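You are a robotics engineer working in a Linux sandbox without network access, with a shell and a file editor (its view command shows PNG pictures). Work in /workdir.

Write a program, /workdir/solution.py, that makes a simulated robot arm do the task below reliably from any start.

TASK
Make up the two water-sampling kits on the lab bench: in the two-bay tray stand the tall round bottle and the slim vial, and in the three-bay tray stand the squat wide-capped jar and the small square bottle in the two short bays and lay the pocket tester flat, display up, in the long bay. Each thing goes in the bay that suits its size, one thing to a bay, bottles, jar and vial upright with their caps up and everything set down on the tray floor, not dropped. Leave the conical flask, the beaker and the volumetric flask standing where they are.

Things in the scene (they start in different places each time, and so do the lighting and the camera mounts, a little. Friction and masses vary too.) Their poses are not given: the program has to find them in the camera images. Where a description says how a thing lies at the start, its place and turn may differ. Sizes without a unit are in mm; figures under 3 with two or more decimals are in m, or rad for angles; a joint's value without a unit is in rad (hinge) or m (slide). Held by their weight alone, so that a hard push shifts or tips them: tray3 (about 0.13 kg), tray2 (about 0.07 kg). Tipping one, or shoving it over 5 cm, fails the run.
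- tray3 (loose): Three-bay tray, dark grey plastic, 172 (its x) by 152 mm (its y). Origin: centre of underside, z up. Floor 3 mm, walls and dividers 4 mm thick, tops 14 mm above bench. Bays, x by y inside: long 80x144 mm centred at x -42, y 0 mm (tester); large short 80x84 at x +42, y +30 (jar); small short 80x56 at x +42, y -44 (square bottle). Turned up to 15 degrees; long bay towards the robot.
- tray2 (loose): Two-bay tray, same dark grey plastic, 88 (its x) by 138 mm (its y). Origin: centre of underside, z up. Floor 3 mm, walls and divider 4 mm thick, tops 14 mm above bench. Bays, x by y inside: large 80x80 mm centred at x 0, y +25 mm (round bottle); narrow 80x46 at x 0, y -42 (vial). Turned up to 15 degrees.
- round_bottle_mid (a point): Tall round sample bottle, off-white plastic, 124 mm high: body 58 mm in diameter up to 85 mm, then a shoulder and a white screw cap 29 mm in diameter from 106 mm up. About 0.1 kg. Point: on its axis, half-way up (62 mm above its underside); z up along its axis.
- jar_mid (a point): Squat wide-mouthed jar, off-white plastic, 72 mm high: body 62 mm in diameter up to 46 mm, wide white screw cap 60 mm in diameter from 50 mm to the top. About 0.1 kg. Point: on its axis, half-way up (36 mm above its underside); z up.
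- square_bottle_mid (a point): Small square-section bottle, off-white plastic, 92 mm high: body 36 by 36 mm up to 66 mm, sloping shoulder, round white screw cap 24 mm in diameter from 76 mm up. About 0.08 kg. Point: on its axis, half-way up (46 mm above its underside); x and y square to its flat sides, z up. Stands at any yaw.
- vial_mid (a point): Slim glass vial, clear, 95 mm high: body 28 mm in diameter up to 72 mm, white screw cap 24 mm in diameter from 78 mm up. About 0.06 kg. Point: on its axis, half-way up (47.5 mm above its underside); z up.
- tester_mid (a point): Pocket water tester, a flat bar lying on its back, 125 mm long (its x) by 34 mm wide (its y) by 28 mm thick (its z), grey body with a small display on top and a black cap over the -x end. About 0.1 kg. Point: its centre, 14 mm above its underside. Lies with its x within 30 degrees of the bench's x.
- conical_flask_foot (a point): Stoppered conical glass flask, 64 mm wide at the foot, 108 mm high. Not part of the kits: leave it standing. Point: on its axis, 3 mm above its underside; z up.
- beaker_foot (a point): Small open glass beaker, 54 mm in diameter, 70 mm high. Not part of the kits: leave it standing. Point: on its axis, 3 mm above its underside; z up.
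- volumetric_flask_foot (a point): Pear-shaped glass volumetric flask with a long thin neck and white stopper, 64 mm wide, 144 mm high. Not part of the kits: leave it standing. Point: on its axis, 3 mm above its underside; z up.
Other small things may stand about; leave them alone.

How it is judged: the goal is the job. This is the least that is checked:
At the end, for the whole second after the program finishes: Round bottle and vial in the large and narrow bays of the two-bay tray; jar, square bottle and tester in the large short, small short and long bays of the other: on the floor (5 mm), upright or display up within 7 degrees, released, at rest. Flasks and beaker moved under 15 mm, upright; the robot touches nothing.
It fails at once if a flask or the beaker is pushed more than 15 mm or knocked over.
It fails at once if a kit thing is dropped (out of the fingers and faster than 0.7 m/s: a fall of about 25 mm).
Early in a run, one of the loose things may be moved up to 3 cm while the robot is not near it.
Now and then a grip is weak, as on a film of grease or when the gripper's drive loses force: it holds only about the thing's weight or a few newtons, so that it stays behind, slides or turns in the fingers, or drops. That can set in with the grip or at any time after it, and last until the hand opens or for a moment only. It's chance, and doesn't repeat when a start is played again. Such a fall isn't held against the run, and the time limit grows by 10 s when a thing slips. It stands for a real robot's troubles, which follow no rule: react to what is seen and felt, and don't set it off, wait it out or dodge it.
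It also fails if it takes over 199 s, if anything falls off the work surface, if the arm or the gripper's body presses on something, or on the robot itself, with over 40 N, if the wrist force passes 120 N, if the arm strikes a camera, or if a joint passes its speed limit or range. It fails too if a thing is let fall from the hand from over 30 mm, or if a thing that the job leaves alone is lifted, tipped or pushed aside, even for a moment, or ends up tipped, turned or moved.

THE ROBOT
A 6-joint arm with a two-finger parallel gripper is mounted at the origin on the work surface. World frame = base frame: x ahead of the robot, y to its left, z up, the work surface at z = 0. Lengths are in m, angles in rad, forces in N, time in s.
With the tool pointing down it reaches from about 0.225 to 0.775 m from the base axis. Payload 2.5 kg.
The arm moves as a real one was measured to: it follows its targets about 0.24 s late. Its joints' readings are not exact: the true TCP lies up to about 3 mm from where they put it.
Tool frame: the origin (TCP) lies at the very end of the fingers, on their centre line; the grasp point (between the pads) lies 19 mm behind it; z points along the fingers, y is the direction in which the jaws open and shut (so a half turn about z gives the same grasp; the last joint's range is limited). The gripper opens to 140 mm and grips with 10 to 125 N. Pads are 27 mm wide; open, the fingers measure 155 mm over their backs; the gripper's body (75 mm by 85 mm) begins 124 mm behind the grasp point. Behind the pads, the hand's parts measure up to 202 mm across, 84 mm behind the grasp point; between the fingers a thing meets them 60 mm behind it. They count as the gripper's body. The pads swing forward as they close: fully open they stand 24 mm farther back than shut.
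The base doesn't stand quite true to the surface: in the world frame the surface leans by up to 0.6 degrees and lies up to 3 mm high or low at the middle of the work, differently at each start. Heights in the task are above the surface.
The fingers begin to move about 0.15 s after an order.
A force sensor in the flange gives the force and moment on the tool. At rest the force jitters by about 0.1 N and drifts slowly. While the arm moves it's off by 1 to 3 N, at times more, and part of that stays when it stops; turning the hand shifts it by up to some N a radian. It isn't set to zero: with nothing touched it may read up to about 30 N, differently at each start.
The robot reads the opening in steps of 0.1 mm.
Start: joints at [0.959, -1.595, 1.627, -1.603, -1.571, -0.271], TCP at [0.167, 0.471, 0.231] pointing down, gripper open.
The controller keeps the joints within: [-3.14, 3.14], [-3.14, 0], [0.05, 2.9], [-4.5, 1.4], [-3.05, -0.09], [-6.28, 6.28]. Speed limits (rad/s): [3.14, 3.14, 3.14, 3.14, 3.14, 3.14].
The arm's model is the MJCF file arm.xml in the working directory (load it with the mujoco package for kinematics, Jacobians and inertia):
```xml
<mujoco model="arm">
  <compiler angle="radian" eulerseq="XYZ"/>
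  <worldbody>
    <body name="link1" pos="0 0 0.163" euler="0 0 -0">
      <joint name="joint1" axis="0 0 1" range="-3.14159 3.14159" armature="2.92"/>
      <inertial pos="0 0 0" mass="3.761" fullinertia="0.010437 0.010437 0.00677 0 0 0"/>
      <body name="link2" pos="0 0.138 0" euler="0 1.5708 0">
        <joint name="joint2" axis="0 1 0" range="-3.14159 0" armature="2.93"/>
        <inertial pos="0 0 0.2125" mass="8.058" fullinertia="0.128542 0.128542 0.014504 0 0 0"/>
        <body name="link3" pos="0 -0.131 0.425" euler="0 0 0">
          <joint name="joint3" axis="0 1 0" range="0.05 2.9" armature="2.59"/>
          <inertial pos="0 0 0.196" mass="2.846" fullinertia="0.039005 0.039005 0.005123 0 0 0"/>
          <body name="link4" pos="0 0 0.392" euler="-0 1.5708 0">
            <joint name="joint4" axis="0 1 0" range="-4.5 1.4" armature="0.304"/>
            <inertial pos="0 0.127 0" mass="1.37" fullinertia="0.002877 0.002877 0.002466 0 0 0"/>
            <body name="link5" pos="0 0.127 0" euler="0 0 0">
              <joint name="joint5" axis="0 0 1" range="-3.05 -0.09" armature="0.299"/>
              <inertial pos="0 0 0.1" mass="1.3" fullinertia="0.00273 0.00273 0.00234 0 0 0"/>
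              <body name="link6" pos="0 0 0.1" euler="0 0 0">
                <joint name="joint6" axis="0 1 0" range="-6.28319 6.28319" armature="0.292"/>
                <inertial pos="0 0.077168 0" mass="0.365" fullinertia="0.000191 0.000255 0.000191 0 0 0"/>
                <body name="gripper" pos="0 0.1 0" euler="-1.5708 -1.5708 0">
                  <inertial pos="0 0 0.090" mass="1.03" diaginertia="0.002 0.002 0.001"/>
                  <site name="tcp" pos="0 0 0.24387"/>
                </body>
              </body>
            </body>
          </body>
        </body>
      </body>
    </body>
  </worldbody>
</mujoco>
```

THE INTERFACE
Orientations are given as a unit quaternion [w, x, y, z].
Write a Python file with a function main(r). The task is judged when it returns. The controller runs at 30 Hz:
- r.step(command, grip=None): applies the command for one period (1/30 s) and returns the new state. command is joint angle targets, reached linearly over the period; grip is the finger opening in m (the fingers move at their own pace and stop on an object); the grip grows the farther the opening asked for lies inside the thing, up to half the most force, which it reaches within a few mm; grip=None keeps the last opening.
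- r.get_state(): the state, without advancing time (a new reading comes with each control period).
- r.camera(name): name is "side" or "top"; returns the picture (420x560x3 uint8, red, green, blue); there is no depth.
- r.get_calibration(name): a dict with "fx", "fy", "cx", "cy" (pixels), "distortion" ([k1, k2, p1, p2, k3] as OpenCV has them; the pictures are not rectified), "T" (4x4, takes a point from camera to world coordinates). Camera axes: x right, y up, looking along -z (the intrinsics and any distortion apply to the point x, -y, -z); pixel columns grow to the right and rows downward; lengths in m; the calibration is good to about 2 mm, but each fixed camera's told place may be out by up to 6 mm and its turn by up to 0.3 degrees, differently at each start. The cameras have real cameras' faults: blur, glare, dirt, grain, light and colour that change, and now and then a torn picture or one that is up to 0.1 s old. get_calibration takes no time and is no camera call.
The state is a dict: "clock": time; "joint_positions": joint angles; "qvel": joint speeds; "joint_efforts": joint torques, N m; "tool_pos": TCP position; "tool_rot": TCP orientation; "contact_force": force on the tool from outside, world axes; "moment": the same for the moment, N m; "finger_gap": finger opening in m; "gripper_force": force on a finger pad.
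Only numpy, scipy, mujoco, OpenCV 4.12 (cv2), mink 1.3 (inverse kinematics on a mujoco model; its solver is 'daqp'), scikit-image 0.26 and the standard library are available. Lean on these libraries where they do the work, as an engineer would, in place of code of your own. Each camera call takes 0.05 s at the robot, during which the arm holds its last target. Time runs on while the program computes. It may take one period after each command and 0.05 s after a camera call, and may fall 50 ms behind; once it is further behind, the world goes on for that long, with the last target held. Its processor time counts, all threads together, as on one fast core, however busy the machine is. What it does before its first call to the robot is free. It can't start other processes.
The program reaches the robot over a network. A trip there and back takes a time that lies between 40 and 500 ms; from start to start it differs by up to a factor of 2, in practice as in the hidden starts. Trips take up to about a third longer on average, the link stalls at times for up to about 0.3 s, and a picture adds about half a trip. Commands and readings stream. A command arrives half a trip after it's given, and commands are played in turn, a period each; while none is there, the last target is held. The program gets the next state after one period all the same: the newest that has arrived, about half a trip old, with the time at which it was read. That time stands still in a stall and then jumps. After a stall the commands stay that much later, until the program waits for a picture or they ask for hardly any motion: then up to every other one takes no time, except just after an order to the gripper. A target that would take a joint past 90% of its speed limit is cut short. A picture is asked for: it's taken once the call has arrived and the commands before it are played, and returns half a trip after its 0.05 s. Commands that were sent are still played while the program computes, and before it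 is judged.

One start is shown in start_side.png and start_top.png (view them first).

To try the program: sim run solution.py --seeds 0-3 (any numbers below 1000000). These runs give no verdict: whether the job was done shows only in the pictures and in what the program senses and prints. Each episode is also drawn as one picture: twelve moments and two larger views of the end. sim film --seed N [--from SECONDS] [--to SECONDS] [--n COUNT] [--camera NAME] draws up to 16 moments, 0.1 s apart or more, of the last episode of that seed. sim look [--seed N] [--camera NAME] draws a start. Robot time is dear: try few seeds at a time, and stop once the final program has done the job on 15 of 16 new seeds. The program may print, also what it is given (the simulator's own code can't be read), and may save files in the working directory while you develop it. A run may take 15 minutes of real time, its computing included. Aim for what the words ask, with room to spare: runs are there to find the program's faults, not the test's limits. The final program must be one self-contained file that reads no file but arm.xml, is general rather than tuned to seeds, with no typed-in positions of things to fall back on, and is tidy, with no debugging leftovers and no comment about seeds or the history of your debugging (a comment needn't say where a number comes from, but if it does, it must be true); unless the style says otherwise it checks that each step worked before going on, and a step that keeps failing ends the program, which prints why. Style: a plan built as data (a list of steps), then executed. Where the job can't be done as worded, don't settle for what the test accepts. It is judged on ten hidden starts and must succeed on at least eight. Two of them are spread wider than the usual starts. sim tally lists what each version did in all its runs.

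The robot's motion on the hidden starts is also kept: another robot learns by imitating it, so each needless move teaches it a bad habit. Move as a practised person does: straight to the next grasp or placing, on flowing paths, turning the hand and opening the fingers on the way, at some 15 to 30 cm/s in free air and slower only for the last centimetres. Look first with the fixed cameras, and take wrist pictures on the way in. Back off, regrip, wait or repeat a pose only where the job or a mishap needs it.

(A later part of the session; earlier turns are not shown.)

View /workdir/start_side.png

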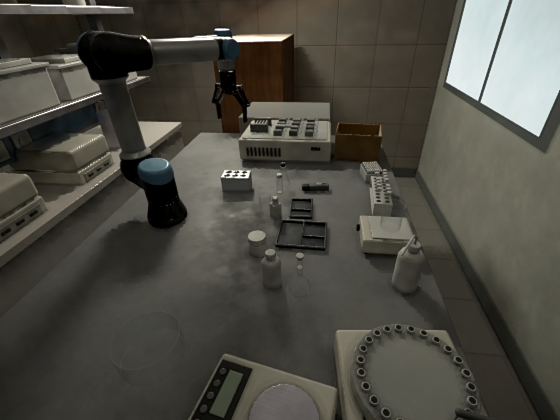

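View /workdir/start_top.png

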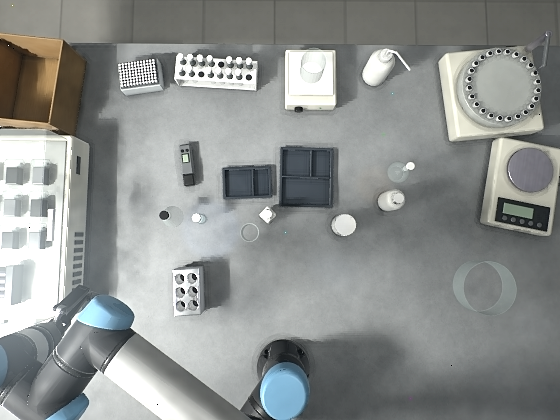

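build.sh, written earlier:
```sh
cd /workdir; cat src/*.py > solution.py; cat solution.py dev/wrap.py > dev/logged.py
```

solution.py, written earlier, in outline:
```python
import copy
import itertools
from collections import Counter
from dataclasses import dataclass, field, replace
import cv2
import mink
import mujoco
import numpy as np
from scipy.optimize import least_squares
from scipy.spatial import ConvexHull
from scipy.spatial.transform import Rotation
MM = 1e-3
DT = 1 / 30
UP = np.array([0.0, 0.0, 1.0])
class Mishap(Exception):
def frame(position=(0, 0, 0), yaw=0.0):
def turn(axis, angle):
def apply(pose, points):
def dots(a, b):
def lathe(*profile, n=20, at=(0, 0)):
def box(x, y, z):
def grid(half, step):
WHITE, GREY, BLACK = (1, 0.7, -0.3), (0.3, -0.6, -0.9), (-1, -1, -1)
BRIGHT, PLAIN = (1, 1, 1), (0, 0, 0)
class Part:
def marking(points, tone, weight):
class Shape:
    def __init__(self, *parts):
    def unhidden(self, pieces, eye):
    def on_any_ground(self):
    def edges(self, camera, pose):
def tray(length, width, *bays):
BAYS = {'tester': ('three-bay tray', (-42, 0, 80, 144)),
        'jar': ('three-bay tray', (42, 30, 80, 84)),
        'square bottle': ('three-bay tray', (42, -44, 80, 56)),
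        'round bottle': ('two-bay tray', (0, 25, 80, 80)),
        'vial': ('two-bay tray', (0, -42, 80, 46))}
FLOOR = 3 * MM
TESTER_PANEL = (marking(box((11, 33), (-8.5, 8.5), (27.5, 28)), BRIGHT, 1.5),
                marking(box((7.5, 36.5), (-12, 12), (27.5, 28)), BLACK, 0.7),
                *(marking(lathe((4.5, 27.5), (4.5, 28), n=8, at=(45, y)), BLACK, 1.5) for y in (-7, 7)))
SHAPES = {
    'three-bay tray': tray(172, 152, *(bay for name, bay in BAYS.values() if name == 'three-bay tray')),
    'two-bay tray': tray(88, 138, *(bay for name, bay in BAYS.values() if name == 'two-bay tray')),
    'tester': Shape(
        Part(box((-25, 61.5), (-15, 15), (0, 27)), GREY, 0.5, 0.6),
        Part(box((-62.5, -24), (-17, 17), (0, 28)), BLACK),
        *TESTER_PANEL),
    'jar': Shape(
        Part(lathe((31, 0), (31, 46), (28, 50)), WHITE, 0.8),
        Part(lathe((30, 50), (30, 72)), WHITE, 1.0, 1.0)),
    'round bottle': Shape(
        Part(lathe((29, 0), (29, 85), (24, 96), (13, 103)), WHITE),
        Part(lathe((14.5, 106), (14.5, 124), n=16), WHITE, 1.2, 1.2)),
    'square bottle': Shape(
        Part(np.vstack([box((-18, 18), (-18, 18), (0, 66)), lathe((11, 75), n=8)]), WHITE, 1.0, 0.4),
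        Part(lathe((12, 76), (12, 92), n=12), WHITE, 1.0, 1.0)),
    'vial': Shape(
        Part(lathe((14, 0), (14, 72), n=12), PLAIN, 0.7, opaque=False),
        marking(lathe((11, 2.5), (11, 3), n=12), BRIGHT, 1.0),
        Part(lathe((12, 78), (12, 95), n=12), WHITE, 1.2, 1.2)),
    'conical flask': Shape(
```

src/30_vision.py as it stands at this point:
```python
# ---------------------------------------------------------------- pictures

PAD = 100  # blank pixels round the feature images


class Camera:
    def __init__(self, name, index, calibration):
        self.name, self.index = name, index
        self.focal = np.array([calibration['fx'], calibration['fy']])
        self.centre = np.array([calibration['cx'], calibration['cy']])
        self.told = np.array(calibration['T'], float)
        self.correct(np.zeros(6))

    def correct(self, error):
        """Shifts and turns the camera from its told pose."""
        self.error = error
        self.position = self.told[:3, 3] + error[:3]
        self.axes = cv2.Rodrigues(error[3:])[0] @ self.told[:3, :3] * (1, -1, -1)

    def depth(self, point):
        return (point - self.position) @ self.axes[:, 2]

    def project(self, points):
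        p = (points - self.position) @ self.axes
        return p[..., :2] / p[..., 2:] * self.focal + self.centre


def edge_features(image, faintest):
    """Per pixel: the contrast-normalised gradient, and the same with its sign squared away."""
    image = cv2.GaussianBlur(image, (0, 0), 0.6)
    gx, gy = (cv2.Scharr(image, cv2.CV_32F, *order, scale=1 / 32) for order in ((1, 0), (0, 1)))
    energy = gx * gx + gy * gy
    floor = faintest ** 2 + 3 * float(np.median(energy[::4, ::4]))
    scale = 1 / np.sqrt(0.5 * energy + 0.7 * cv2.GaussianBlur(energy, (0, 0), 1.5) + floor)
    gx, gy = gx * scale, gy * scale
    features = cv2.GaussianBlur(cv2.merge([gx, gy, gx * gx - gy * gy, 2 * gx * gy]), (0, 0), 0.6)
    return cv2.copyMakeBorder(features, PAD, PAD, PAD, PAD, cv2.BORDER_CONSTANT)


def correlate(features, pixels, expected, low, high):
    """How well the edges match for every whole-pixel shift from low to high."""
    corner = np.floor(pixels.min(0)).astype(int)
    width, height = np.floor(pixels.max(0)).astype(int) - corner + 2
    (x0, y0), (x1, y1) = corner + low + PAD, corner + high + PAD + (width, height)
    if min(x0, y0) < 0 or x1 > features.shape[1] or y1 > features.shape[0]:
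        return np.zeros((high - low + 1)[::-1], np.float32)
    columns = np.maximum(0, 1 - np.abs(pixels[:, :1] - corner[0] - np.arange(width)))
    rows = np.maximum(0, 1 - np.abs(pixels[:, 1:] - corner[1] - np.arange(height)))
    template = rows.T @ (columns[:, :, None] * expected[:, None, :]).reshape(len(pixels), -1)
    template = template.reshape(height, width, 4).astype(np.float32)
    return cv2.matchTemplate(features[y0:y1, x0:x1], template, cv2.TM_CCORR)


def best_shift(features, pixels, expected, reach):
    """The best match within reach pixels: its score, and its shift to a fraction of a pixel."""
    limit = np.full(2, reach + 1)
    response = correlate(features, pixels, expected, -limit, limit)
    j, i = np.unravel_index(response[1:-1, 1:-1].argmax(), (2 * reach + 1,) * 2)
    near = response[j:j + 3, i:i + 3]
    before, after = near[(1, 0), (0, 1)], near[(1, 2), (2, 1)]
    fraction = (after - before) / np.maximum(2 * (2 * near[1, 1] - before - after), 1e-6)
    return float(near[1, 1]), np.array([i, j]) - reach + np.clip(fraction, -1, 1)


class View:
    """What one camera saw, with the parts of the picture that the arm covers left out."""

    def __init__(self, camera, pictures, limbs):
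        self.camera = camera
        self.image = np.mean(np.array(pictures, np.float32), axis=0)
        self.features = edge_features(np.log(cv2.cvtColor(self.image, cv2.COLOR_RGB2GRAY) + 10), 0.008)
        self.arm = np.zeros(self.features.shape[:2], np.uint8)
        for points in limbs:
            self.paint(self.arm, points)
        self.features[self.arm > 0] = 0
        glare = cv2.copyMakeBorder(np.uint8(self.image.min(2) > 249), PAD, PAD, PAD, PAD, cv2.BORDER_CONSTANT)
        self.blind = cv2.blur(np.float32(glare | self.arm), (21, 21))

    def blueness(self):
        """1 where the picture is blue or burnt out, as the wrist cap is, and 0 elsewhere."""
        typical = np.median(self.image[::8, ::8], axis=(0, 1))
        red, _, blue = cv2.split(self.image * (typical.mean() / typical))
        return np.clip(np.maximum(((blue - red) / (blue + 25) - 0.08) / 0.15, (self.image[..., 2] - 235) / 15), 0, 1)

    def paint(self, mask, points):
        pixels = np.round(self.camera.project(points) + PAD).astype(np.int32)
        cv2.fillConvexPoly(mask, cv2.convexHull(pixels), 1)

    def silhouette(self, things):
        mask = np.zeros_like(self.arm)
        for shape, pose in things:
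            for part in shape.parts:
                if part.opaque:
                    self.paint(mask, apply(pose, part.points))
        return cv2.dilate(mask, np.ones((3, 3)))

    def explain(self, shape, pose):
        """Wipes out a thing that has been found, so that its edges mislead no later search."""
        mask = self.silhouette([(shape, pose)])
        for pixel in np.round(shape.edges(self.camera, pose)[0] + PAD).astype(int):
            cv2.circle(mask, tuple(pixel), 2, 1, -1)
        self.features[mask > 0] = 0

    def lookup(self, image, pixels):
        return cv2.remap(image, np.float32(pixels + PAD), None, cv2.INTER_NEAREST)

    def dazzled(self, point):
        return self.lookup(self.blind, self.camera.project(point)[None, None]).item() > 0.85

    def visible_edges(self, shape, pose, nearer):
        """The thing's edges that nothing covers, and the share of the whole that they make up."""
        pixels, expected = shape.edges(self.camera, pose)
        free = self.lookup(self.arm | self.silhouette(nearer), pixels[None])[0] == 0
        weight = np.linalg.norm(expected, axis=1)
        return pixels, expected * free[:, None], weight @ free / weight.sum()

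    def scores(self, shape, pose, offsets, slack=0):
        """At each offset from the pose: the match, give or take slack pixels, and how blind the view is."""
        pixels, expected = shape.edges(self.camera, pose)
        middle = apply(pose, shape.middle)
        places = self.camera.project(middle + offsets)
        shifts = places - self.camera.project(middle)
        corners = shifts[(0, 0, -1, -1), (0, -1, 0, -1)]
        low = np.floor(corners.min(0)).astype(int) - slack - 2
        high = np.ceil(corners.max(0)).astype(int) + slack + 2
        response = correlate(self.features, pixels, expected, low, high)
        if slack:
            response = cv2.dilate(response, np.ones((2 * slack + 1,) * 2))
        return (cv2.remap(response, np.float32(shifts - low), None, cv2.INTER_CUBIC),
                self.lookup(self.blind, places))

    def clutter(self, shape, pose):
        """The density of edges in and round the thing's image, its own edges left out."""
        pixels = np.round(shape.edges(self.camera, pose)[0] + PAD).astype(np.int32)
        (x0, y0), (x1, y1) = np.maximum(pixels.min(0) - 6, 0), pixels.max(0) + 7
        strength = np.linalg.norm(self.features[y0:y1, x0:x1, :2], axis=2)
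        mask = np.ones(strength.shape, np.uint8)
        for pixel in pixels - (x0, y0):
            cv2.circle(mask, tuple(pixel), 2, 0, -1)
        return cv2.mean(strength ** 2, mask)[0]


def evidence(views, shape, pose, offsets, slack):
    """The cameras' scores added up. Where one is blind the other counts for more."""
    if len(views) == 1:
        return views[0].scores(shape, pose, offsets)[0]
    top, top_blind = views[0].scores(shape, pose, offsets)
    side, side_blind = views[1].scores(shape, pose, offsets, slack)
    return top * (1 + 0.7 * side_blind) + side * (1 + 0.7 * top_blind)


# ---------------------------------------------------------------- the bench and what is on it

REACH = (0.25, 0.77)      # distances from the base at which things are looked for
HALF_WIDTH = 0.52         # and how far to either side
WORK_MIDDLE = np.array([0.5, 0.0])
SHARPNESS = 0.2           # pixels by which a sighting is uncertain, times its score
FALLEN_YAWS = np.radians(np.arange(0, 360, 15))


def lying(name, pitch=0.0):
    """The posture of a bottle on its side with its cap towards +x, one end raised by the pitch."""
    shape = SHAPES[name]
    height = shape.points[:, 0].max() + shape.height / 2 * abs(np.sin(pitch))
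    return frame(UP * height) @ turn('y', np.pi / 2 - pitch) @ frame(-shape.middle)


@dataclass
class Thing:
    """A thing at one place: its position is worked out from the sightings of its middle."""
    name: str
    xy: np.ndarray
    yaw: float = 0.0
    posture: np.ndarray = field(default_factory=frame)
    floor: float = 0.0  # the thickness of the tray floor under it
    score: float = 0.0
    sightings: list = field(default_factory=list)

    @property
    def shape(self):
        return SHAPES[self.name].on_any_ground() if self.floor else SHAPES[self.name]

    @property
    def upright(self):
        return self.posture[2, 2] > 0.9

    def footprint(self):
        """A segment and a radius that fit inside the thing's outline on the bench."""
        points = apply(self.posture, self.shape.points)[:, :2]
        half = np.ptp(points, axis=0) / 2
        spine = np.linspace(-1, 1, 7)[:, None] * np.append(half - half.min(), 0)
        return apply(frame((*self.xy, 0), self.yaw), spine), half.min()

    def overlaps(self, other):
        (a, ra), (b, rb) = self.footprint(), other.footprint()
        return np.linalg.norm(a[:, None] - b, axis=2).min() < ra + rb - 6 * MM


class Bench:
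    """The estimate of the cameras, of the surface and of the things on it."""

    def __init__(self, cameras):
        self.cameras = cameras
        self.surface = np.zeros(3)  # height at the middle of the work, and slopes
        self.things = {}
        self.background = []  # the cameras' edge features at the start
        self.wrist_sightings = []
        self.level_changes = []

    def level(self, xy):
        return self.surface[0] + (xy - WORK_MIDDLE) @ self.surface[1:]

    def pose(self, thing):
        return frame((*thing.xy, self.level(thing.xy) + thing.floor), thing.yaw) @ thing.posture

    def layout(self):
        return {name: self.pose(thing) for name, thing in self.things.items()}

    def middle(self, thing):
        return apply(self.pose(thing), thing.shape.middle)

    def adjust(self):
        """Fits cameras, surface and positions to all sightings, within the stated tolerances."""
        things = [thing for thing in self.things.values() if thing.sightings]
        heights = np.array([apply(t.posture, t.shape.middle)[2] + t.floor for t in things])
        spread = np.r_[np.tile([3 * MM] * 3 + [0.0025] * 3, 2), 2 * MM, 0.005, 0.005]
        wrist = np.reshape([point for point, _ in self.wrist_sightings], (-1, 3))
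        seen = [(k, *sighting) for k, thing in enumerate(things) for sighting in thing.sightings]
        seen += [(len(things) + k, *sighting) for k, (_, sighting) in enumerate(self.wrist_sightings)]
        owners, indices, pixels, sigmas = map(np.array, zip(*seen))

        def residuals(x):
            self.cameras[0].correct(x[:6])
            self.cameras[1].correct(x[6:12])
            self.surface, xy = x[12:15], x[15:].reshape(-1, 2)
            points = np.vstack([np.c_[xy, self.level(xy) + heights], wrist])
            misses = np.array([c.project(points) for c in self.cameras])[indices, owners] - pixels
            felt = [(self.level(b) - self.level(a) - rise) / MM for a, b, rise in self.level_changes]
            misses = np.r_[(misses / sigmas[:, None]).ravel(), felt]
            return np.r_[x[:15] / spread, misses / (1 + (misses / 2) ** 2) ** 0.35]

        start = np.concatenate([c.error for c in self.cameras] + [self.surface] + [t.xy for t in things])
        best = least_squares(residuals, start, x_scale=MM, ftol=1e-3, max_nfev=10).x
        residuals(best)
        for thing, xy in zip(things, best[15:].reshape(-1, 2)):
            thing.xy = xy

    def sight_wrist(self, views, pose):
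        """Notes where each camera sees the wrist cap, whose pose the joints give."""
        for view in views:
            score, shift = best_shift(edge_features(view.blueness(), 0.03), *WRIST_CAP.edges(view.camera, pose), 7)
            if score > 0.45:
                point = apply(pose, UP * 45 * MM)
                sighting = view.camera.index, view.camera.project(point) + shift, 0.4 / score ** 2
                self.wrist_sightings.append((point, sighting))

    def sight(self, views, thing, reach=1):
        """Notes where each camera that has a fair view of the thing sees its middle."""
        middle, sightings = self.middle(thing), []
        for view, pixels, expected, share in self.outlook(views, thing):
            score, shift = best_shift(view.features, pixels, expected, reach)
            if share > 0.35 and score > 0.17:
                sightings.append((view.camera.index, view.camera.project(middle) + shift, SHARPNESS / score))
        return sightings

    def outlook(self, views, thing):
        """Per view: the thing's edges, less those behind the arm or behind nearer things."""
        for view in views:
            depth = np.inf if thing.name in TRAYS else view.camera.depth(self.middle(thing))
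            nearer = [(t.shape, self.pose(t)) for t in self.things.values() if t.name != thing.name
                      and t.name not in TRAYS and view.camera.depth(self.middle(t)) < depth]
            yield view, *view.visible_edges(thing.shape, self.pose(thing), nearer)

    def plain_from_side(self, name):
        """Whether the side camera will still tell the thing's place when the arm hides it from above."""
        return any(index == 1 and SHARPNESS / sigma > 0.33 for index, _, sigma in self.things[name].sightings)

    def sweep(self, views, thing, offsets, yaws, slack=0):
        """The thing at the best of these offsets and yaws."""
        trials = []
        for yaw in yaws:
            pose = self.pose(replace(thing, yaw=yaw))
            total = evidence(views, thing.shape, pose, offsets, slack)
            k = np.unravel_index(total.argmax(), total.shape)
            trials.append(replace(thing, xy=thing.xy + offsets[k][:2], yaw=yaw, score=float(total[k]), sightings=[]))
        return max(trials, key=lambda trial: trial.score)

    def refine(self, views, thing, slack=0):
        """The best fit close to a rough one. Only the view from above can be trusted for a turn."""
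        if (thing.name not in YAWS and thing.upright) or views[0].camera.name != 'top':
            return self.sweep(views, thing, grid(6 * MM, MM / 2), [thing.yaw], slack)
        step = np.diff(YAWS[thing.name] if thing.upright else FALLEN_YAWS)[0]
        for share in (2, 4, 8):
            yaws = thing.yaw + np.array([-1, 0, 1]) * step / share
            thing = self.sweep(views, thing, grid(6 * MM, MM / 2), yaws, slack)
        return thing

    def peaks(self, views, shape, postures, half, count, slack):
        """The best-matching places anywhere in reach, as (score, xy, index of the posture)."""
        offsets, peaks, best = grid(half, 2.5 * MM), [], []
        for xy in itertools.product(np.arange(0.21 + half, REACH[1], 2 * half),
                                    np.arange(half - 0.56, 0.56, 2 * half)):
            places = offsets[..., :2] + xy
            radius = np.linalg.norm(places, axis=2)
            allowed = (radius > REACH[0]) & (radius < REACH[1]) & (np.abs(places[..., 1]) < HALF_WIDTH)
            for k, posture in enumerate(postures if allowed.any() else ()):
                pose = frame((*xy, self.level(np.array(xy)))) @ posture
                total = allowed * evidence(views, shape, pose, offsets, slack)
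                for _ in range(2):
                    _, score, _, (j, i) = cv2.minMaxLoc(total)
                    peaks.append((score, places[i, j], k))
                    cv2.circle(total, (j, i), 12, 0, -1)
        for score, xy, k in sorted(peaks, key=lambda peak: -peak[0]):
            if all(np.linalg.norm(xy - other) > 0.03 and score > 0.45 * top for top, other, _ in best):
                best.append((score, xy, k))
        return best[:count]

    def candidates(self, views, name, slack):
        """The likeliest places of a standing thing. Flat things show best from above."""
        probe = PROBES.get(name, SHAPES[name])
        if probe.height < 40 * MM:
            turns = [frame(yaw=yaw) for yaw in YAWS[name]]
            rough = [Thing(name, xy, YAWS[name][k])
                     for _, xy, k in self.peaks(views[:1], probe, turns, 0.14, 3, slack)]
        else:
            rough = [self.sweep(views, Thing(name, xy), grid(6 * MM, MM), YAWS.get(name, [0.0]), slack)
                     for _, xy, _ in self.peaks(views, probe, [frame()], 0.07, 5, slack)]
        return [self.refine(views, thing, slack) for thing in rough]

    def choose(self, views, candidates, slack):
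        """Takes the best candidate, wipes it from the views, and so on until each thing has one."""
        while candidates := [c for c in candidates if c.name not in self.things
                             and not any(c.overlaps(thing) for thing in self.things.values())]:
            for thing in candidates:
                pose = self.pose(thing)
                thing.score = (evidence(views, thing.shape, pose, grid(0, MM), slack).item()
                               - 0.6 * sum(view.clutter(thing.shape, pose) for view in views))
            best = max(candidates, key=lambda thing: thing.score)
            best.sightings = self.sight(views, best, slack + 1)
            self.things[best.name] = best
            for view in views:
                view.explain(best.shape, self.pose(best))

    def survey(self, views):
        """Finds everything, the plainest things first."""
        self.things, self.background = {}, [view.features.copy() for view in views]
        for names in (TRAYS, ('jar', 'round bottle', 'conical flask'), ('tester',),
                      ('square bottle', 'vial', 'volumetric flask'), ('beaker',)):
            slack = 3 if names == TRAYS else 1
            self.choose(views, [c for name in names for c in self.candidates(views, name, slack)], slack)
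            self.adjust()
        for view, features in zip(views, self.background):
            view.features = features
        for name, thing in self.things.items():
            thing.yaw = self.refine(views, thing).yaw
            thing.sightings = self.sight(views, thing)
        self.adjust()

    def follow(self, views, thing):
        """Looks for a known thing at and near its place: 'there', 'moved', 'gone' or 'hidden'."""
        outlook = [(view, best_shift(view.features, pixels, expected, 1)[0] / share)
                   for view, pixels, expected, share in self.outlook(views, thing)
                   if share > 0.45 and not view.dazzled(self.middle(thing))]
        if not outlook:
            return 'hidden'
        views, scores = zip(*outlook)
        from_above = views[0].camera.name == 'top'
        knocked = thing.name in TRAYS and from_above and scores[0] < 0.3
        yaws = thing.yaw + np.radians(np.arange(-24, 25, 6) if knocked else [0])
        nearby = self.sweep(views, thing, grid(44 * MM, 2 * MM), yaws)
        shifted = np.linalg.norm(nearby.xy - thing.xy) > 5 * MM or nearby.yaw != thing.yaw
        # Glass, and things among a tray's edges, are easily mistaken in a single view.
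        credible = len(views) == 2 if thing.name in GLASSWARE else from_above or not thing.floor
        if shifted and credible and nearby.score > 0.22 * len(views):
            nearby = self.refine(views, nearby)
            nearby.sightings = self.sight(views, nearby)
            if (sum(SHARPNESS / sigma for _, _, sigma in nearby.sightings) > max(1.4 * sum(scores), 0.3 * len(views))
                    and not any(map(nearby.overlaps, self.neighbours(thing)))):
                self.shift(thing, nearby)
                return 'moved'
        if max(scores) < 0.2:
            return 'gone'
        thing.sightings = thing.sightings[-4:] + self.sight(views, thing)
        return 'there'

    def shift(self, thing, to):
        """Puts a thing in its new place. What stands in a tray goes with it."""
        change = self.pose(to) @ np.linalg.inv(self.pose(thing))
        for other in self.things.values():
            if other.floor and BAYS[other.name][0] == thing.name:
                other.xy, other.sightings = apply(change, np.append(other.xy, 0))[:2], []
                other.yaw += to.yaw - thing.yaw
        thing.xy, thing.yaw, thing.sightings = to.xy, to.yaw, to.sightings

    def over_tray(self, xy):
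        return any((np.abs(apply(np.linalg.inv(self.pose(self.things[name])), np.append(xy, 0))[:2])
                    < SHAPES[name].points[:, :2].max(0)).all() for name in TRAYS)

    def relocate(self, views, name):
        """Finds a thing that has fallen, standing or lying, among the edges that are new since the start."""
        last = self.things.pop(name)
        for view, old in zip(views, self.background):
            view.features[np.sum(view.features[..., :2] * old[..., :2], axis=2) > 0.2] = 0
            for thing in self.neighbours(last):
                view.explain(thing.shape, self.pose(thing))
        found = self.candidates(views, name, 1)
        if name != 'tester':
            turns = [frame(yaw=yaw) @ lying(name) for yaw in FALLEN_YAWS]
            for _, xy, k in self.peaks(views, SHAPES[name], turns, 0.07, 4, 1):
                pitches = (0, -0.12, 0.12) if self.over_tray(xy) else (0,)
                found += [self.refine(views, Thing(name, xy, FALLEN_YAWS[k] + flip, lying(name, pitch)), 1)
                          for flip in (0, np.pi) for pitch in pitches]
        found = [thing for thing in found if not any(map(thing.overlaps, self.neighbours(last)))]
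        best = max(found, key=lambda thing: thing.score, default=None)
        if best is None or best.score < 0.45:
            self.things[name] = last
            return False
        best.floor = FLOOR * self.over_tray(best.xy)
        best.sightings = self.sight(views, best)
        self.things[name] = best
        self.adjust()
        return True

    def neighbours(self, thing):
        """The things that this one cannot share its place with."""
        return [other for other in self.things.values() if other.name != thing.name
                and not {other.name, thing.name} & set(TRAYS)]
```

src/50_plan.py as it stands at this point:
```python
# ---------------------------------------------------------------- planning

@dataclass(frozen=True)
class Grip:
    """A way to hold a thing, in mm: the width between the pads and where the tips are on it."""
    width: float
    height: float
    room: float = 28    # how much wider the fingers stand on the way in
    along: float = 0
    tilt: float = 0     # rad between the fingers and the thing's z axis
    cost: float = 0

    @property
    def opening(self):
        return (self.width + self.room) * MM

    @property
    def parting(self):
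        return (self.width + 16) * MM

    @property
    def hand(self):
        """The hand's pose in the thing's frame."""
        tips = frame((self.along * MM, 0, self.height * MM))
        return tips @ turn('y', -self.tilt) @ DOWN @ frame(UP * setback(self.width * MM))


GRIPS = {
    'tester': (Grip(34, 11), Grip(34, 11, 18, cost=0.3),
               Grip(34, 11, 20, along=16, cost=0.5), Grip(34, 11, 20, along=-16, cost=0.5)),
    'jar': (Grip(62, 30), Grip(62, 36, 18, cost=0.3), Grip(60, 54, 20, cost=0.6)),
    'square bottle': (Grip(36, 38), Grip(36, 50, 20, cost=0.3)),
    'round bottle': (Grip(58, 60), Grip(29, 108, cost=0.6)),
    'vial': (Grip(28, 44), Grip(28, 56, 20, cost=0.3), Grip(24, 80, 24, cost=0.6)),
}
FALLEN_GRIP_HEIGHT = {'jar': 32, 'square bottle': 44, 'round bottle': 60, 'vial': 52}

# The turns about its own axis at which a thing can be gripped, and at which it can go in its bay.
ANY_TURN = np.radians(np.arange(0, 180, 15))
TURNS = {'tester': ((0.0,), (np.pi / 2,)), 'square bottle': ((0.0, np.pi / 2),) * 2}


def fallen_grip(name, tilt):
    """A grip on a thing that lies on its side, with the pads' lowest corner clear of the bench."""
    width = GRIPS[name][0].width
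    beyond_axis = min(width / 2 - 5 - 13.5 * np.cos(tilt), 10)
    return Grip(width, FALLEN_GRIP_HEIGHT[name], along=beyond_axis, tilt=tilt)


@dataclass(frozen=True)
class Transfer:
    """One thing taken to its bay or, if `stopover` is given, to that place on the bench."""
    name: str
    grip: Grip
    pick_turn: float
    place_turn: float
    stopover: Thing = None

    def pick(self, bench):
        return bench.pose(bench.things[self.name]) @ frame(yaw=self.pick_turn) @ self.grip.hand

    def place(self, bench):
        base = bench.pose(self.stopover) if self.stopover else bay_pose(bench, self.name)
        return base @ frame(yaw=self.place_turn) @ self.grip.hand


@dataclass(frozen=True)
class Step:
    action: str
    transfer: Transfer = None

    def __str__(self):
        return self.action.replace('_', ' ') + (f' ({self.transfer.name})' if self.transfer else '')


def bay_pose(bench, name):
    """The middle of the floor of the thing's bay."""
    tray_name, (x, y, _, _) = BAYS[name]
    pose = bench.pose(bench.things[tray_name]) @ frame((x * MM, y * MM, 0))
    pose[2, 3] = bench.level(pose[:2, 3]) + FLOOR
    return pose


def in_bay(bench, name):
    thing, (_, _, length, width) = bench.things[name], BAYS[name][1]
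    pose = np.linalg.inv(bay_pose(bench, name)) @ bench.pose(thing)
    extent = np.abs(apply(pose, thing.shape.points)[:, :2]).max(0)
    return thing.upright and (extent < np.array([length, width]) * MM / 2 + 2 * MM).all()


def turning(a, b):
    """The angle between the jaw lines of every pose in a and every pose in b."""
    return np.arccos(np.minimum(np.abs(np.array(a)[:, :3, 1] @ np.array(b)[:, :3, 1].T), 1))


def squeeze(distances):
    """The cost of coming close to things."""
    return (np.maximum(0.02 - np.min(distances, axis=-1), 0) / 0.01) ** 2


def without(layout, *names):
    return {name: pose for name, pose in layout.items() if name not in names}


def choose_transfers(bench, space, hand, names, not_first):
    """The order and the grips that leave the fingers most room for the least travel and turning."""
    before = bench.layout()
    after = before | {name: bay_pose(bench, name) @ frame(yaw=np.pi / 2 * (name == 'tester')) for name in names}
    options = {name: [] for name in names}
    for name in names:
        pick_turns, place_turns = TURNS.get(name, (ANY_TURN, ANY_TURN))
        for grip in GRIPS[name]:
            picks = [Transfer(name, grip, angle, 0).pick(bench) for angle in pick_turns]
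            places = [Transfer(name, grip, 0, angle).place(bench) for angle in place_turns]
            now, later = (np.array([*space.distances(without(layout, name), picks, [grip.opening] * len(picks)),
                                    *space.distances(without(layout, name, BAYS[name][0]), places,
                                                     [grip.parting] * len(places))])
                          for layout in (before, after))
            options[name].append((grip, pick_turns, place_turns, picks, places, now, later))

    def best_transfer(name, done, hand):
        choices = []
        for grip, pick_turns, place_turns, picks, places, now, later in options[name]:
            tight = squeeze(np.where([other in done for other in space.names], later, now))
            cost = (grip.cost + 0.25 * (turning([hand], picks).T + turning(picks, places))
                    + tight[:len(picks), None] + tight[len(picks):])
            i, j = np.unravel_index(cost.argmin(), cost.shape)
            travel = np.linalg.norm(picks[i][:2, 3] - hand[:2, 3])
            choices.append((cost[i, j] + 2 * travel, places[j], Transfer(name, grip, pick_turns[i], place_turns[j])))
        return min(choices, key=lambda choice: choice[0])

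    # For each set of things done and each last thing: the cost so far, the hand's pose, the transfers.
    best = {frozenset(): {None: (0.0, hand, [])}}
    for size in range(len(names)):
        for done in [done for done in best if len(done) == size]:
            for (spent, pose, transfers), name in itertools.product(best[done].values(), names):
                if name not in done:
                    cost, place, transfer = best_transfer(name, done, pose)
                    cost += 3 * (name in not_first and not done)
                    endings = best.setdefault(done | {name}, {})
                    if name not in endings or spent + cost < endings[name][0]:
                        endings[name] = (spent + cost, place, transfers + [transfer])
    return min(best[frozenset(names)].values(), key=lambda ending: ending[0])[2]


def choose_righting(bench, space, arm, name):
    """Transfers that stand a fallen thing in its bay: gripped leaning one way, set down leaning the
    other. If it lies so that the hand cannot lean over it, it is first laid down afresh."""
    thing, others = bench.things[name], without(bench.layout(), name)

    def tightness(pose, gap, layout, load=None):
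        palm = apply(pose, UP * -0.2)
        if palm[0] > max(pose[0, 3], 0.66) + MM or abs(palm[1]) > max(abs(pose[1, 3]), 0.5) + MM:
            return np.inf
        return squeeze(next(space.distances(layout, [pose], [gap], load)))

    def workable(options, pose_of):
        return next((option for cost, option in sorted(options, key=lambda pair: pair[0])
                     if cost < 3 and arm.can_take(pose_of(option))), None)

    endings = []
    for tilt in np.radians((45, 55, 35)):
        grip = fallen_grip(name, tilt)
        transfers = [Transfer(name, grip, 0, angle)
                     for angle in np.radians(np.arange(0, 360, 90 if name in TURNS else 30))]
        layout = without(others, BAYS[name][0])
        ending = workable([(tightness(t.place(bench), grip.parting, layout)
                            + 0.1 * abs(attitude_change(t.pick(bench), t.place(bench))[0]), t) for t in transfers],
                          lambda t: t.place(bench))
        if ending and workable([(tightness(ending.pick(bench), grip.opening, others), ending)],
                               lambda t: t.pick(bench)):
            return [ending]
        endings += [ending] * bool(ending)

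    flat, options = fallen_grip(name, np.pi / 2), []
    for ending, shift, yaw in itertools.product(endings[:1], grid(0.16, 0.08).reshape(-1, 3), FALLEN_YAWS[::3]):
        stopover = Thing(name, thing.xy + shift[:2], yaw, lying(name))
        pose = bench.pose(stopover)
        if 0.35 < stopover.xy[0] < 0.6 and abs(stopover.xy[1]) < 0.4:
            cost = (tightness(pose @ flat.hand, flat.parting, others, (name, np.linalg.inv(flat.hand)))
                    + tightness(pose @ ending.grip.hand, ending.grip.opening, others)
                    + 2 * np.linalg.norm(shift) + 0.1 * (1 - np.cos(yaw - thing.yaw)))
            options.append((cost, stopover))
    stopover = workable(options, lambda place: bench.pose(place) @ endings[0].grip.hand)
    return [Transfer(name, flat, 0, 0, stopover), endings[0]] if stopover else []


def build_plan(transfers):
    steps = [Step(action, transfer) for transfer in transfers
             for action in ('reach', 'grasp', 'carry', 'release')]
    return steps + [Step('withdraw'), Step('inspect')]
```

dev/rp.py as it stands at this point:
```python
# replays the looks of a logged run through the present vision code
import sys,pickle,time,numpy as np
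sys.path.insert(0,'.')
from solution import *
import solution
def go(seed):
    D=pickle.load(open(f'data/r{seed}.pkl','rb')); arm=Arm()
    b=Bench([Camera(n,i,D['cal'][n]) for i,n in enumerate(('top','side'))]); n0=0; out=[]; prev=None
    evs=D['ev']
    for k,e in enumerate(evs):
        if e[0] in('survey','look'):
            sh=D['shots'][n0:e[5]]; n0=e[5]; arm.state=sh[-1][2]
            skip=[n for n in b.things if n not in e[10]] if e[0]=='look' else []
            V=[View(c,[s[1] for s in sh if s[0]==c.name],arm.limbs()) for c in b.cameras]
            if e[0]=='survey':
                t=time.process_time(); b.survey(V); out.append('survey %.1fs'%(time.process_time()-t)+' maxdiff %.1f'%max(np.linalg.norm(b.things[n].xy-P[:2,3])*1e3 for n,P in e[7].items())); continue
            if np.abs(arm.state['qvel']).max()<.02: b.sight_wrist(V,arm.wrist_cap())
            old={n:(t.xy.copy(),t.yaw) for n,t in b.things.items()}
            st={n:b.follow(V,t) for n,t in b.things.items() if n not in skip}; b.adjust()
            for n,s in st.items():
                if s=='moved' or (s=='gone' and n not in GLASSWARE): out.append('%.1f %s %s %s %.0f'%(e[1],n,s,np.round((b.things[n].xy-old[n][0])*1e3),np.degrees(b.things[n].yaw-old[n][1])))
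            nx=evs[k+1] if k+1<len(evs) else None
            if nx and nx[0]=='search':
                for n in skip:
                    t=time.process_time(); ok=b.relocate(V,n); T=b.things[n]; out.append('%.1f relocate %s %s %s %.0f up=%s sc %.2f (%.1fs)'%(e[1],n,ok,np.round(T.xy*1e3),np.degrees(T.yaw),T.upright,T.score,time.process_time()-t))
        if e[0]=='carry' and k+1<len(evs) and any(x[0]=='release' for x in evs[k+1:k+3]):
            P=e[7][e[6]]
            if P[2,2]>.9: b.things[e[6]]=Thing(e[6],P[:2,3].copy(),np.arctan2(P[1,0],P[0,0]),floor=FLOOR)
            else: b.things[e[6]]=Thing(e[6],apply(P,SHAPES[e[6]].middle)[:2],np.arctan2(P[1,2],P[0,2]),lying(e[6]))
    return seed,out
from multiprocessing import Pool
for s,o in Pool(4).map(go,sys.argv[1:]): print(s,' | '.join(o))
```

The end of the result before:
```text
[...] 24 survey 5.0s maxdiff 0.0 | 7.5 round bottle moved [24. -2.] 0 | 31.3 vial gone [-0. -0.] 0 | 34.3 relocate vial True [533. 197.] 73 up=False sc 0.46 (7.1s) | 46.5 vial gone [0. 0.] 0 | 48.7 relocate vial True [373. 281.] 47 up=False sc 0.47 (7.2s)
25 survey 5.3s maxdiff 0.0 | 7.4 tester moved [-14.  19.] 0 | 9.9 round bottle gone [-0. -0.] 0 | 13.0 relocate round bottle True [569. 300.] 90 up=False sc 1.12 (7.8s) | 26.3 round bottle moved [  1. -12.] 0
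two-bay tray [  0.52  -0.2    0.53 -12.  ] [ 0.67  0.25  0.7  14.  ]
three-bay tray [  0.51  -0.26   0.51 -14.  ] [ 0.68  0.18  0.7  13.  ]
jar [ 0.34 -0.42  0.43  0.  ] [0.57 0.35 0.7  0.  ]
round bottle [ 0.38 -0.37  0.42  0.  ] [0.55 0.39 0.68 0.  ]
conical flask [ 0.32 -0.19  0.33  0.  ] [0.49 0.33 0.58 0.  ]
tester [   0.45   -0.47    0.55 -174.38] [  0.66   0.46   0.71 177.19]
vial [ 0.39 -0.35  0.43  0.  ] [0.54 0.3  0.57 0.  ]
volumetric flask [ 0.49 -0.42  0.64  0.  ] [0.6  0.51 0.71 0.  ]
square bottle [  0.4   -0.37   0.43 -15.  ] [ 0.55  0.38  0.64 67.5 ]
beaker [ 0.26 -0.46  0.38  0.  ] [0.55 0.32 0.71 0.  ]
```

```bash
cd /workdir && export OMP_NUM_THREADS=1 OPENBLAS_NUM_THREADS=1; python - <<'P'
import pickle,numpy as np,cv2
from solution import *
rows=[]
for s in (20,24):
    D=pickle.load(open(f'data/r{s}.pkl','rb')); out=[]
    for i,n in enumerate(('top','side')):
        c=Camera(n,i,D['cal'][n]); im=cv2.resize([x[1] for x in D['shots'] if x[0]==n][0],None,fx=1.6,fy=1.6)
        for x in np.arange(.15,.85,.005):
            for y in np.arange(-.7,.7,.005):
                r=np.hypot(x,y)
                for w,col in((.52,(255,0,0)),(.6,(0,0,255))):
                    ins=lambda x,y:.25<np.hypot(x,y)<.77 and abs(y)<w and x>.21
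                    if ins(x,y) and not all(ins(x+a,y+b) for a,b in((.005,0),(-.005,0),(0,.005),(0,-.005))): cv2.circle(im,tuple(np.int32(c.project(np.array([x,y,0]))*1.6)),1,col,-1)
        out.append(im)
    rows.append(np.hstack(out))
cv2.imwrite('pics/m.png',np.vstack(rows)[...,::-1])
P
```

View /workdir/pics/m.png

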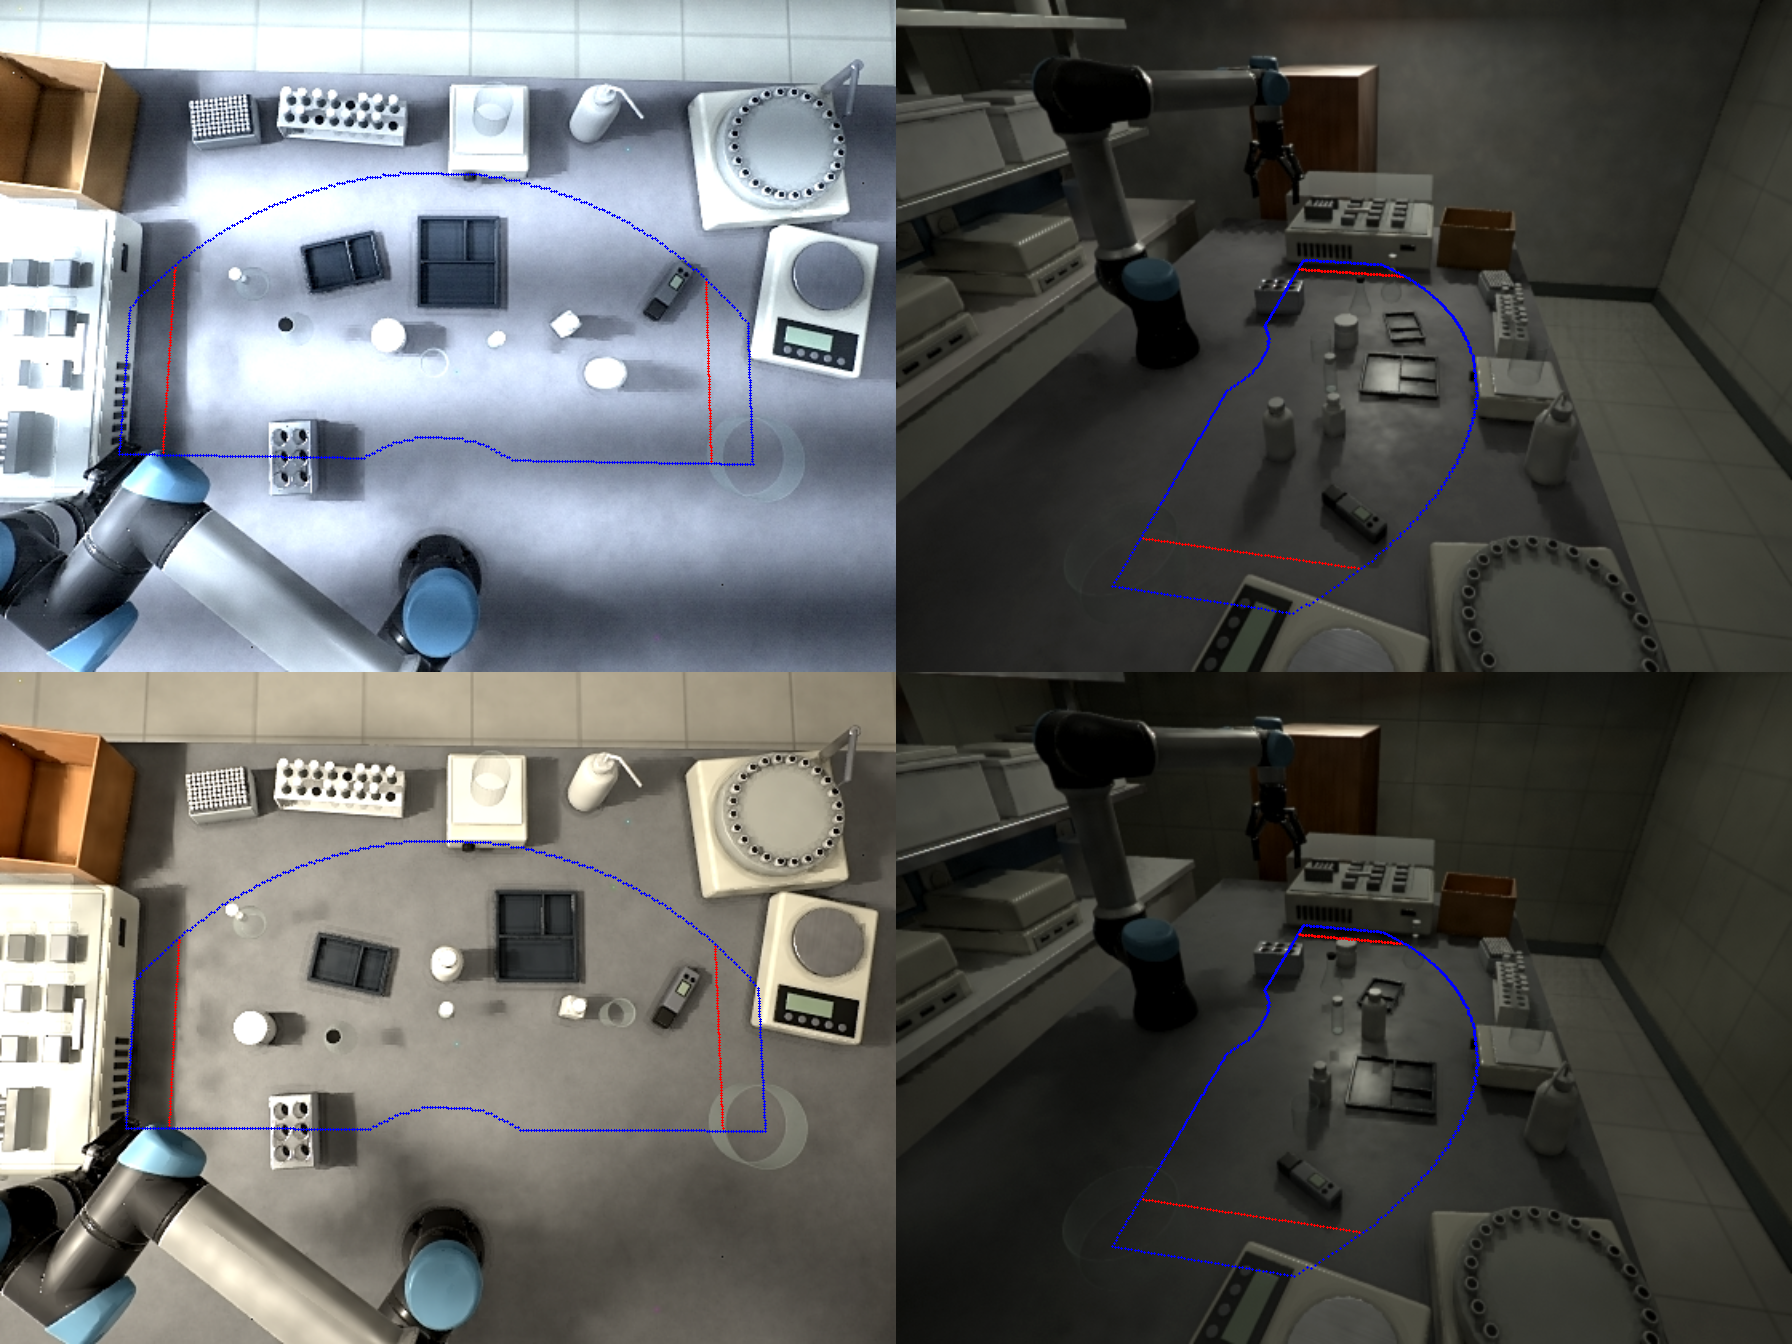

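```bash
cd /workdir && export OMP_NUM_THREADS=1 OPENBLAS_NUM_THREADS=1; python - <<'P'
def sub(f,a,b):
    t=open(f).read(); assert t.count(a)==1,(f,a,t.count(a)); open(f,'w').write(t.replace(a,b))
v='src/30_vision.py'
sub(v,"HALF_WIDTH = 0.52 ","HALF_WIDTH = 0.56 ")
sub(v,"np.arange(half - 0.56, 0.56, 2 * half)","np.arange(half - HALF_WIDTH, HALF_WIDTH, 2 * half)")
sub(v,"allowed = (radius > REACH[0]) & (radius < REACH[1]) & (np.abs(places[..., 1]) < HALF_WIDTH)","allowed = (radius > REACH[0]) & (radius < REACH[1])")
sub('src/50_plan.py',"np.array([length, width]) * MM / 2 + 2 * MM","np.array([length, width]) * MM / 2 + 4 * MM")
P
bash dev/build.sh; cat dev/t2.py; cat > dev/sv.py <<'P'
import sys,pickle,time,numpy as np
sys.path.insert(0,'.')
from solution import *
for seed in sys.argv[1:]:
    D=pickle.load(open(f'data/r{seed}.pkl','rb')); arm=Arm(); e=D['ev'][0]
    b=Bench([Camera(n,i,D['cal'][n]) for i,n in enumerate(('top','side'))]); sh=D['shots'][:e[5]]; arm.state=sh[-1][2]
    V=[View(c,[s[1] for s in sh if s[0]==c.name],arm.limbs()) for c in b.cameras]
    t=time.process_time(); b.survey(V)
    print(seed,'%.1fs'%(time.process_time()-t),{n:round(np.linalg.norm(b.things[n].xy-P[:2,3])*1e3) for n,P in e[7].items() if np.linalg.norm(b.things[n].xy-P[:2,3])>.001},' '.join('%s %.2f'%(n[:3],t.score) for n,t in sorted(b.things.items())))
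P
python dev/sv.py 0 1 9 10 11 12 15 16 17 18 19 20 21 22 23 24 25
```

```text
import sys,pickle,time,glob
exec(''.join(open(f).read() for f in sorted(glob.glob('src/[123]0*.py'))))
from multiprocessing import Pool
def draw(b,views):
    ims=[cv2.resize(np.clip(v.image*(1 if i==0 else 130/np.median(v.image[150:330,215:375])),0,255).astype(np.uint8),None,fx=3,fy=3,interpolation=cv2.INTER_CUBIC) for i,v in enumerate(views)]
    for n,t in b.things.items():
        for v,im in zip(views,ims):
            for u in t.shape.edges(v.camera,b.pose(t))[0]: cv2.circle(im,tuple(np.round(u*3+1).astype(int)),0,(255,0,0),-1)
        cv2.putText(ims[0],n[:6],tuple((views[0].camera.project(b.middle(t))*3+[10,-25]).astype(int)),0,.5,(255,0,255),1)
    return np.hstack([ims[0][270:870,300:1400],ims[1][420:1020,620:1170]])[...,::-1]
def run(s):
    d=pickle.load(open(f'data/s{s}.pkl','rb'))
    cams=[Camera(n,i,d['cal'][n]) for i,n in enumerate(('top','side'))]
    t0=time.process_time()
    views=[View(c,d[c.name][:3],[]) for c in cams]
    b=Bench(cams); C={}
    oc=b.candidates
    def cand(v,n,*a):
        t=time.process_time(); C[n]=oc(v,n,*a); C[n+'t']=time.process_time()-t; return C[n]
    b.candidates=cand
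    b.survey(views)
    out=f'seed {s} t={time.process_time()-t0:.2f}\n'
    for n,t in b.things.items():
        out+='  %-17s %.2f (next %.2f) at %.3f %.3f %4.0f t=%.2f'%(n,t.score,max([c.score for c in C[n] if c is not t and np.linalg.norm(c.xy-t.xy)>.02],default=0),*t.xy,np.degrees(t.yaw),C[n+'t'])
        for i,p,sg in t.sightings: out+=' | %d %.2f %5.1f %5.1f'%(i,.2/sg,*(p-cams[i].project(b.middle(t))))
        out+='\n'
    return out,draw(b,views)
if __name__=='__main__':
    S=[int(a) for a in sys.argv[1:]] or range(20)
    R=Pool(4).map(run,S)
    for o,_ in R: print(o,end='')
    for k in range(0,len(R),3): cv2.imwrite(f'pics/d{k//3}.png',np.vstack([r[1] for r in R[k:k+3]]))
0 6.3s {} bea 0.77 con 1.29 jar 1.47 rou 0.95 squ 0.55 tes 0.36 thr 0.81 two 0.83 via 0.89 vol 1.21
1 6.7s {} bea 0.72 con 1.38 jar 1.35 rou 0.79 squ 0.56 tes 0.58 thr 0.81 two 0.85 via 0.97 vol 0.79
9 5.5s {} bea 0.49 con 1.27 jar 1.25 rou 1.04 squ 0.49 tes 0.66 thr 0.62 two 0.76 via 0.74 vol 0.45
10 6.1s {} bea 0.68 con 1.35 jar 1.45 rou 0.85 squ 0.54 tes 0.34 thr 0.77 two 0.81 via 0.78 vol 0.61
11 6.9s {} bea 0.59 con 1.77 jar 1.24 rou 0.87 squ 0.27 tes 0.33 thr 0.83 two 0.91 via 0.90 vol 1.02
12 6.8s {} bea 0.41 con 1.18 jar 1.41 rou 0.52 squ 0.70 tes 0.52 thr 0.74 two 0.61 via 1.17 vol 0.55
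15 6.7s {} bea 0.46 con 1.04 jar 1.54 rou 0.85 squ 0.74 tes 0.56 thr 0.65 two 0.87 via 1.30 vol 0.67
16 7.2s {} bea 0.64 con 1.14 jar 1.31 rou 0.31 squ 0.80 tes 0.51 thr 0.71 two 0.89 via 1.00 vol 0.51
17 5.7s {} bea 0.48 con 1.27 jar 1.07 rou 0.70 squ 0.72 tes 0.62 thr 0.75 two 0.74 via 1.20 vol 0.66
18 6.4s {} bea 0.34 con 1.71 jar 1.17 rou 0.74 squ 0.37 tes 0.11 thr 0.68 two 0.82 via 0.77 vol 0.71
19 5.6s {} bea 0.56 con 1.32 jar 1.57 rou 0.89 squ 0.88 tes 0.57 thr 0.65 two 0.77 via 0.94 vol 1.05
20 6.6s {} bea 0.41 con 1.09 jar 1.59 rou 1.30 squ 0.62 tes 0.60 thr 0.53 two 0.79 via 1.08 vol 0.72
21 5.5s {} bea 0.76 con 1.47 jar 1.33 rou 0.90 squ 0.77 tes 0.62 thr 0.67 two 0.83 via 0.88 vol 0.73
22 7.2s {} bea 0.57 con 0.91 jar 0.80 rou 1.10 squ 0.51 tes 0.41 thr 0.73 two 0.93 via 1.02 vol 1.10
23 7.9s {} bea 0.42 con 0.98 jar 1.58 rou 1.04 squ 0.54 tes 0.50 thr 0.76 two 0.77 via 1.20 vol 0.68
24 4.9s {} bea 0.51 con 1.12 jar 1.26 rou 0.77 squ 0.78 tes 0.59 thr 0.54 two 0.71 via 1.08 vol 0.77
25 5.5s {} bea 0.38 con 1.26 jar 1.36 rou 0.77 squ 0.80 tes 0.62 thr 0.81 two 0.91 via 1.14 vol 0.45
```

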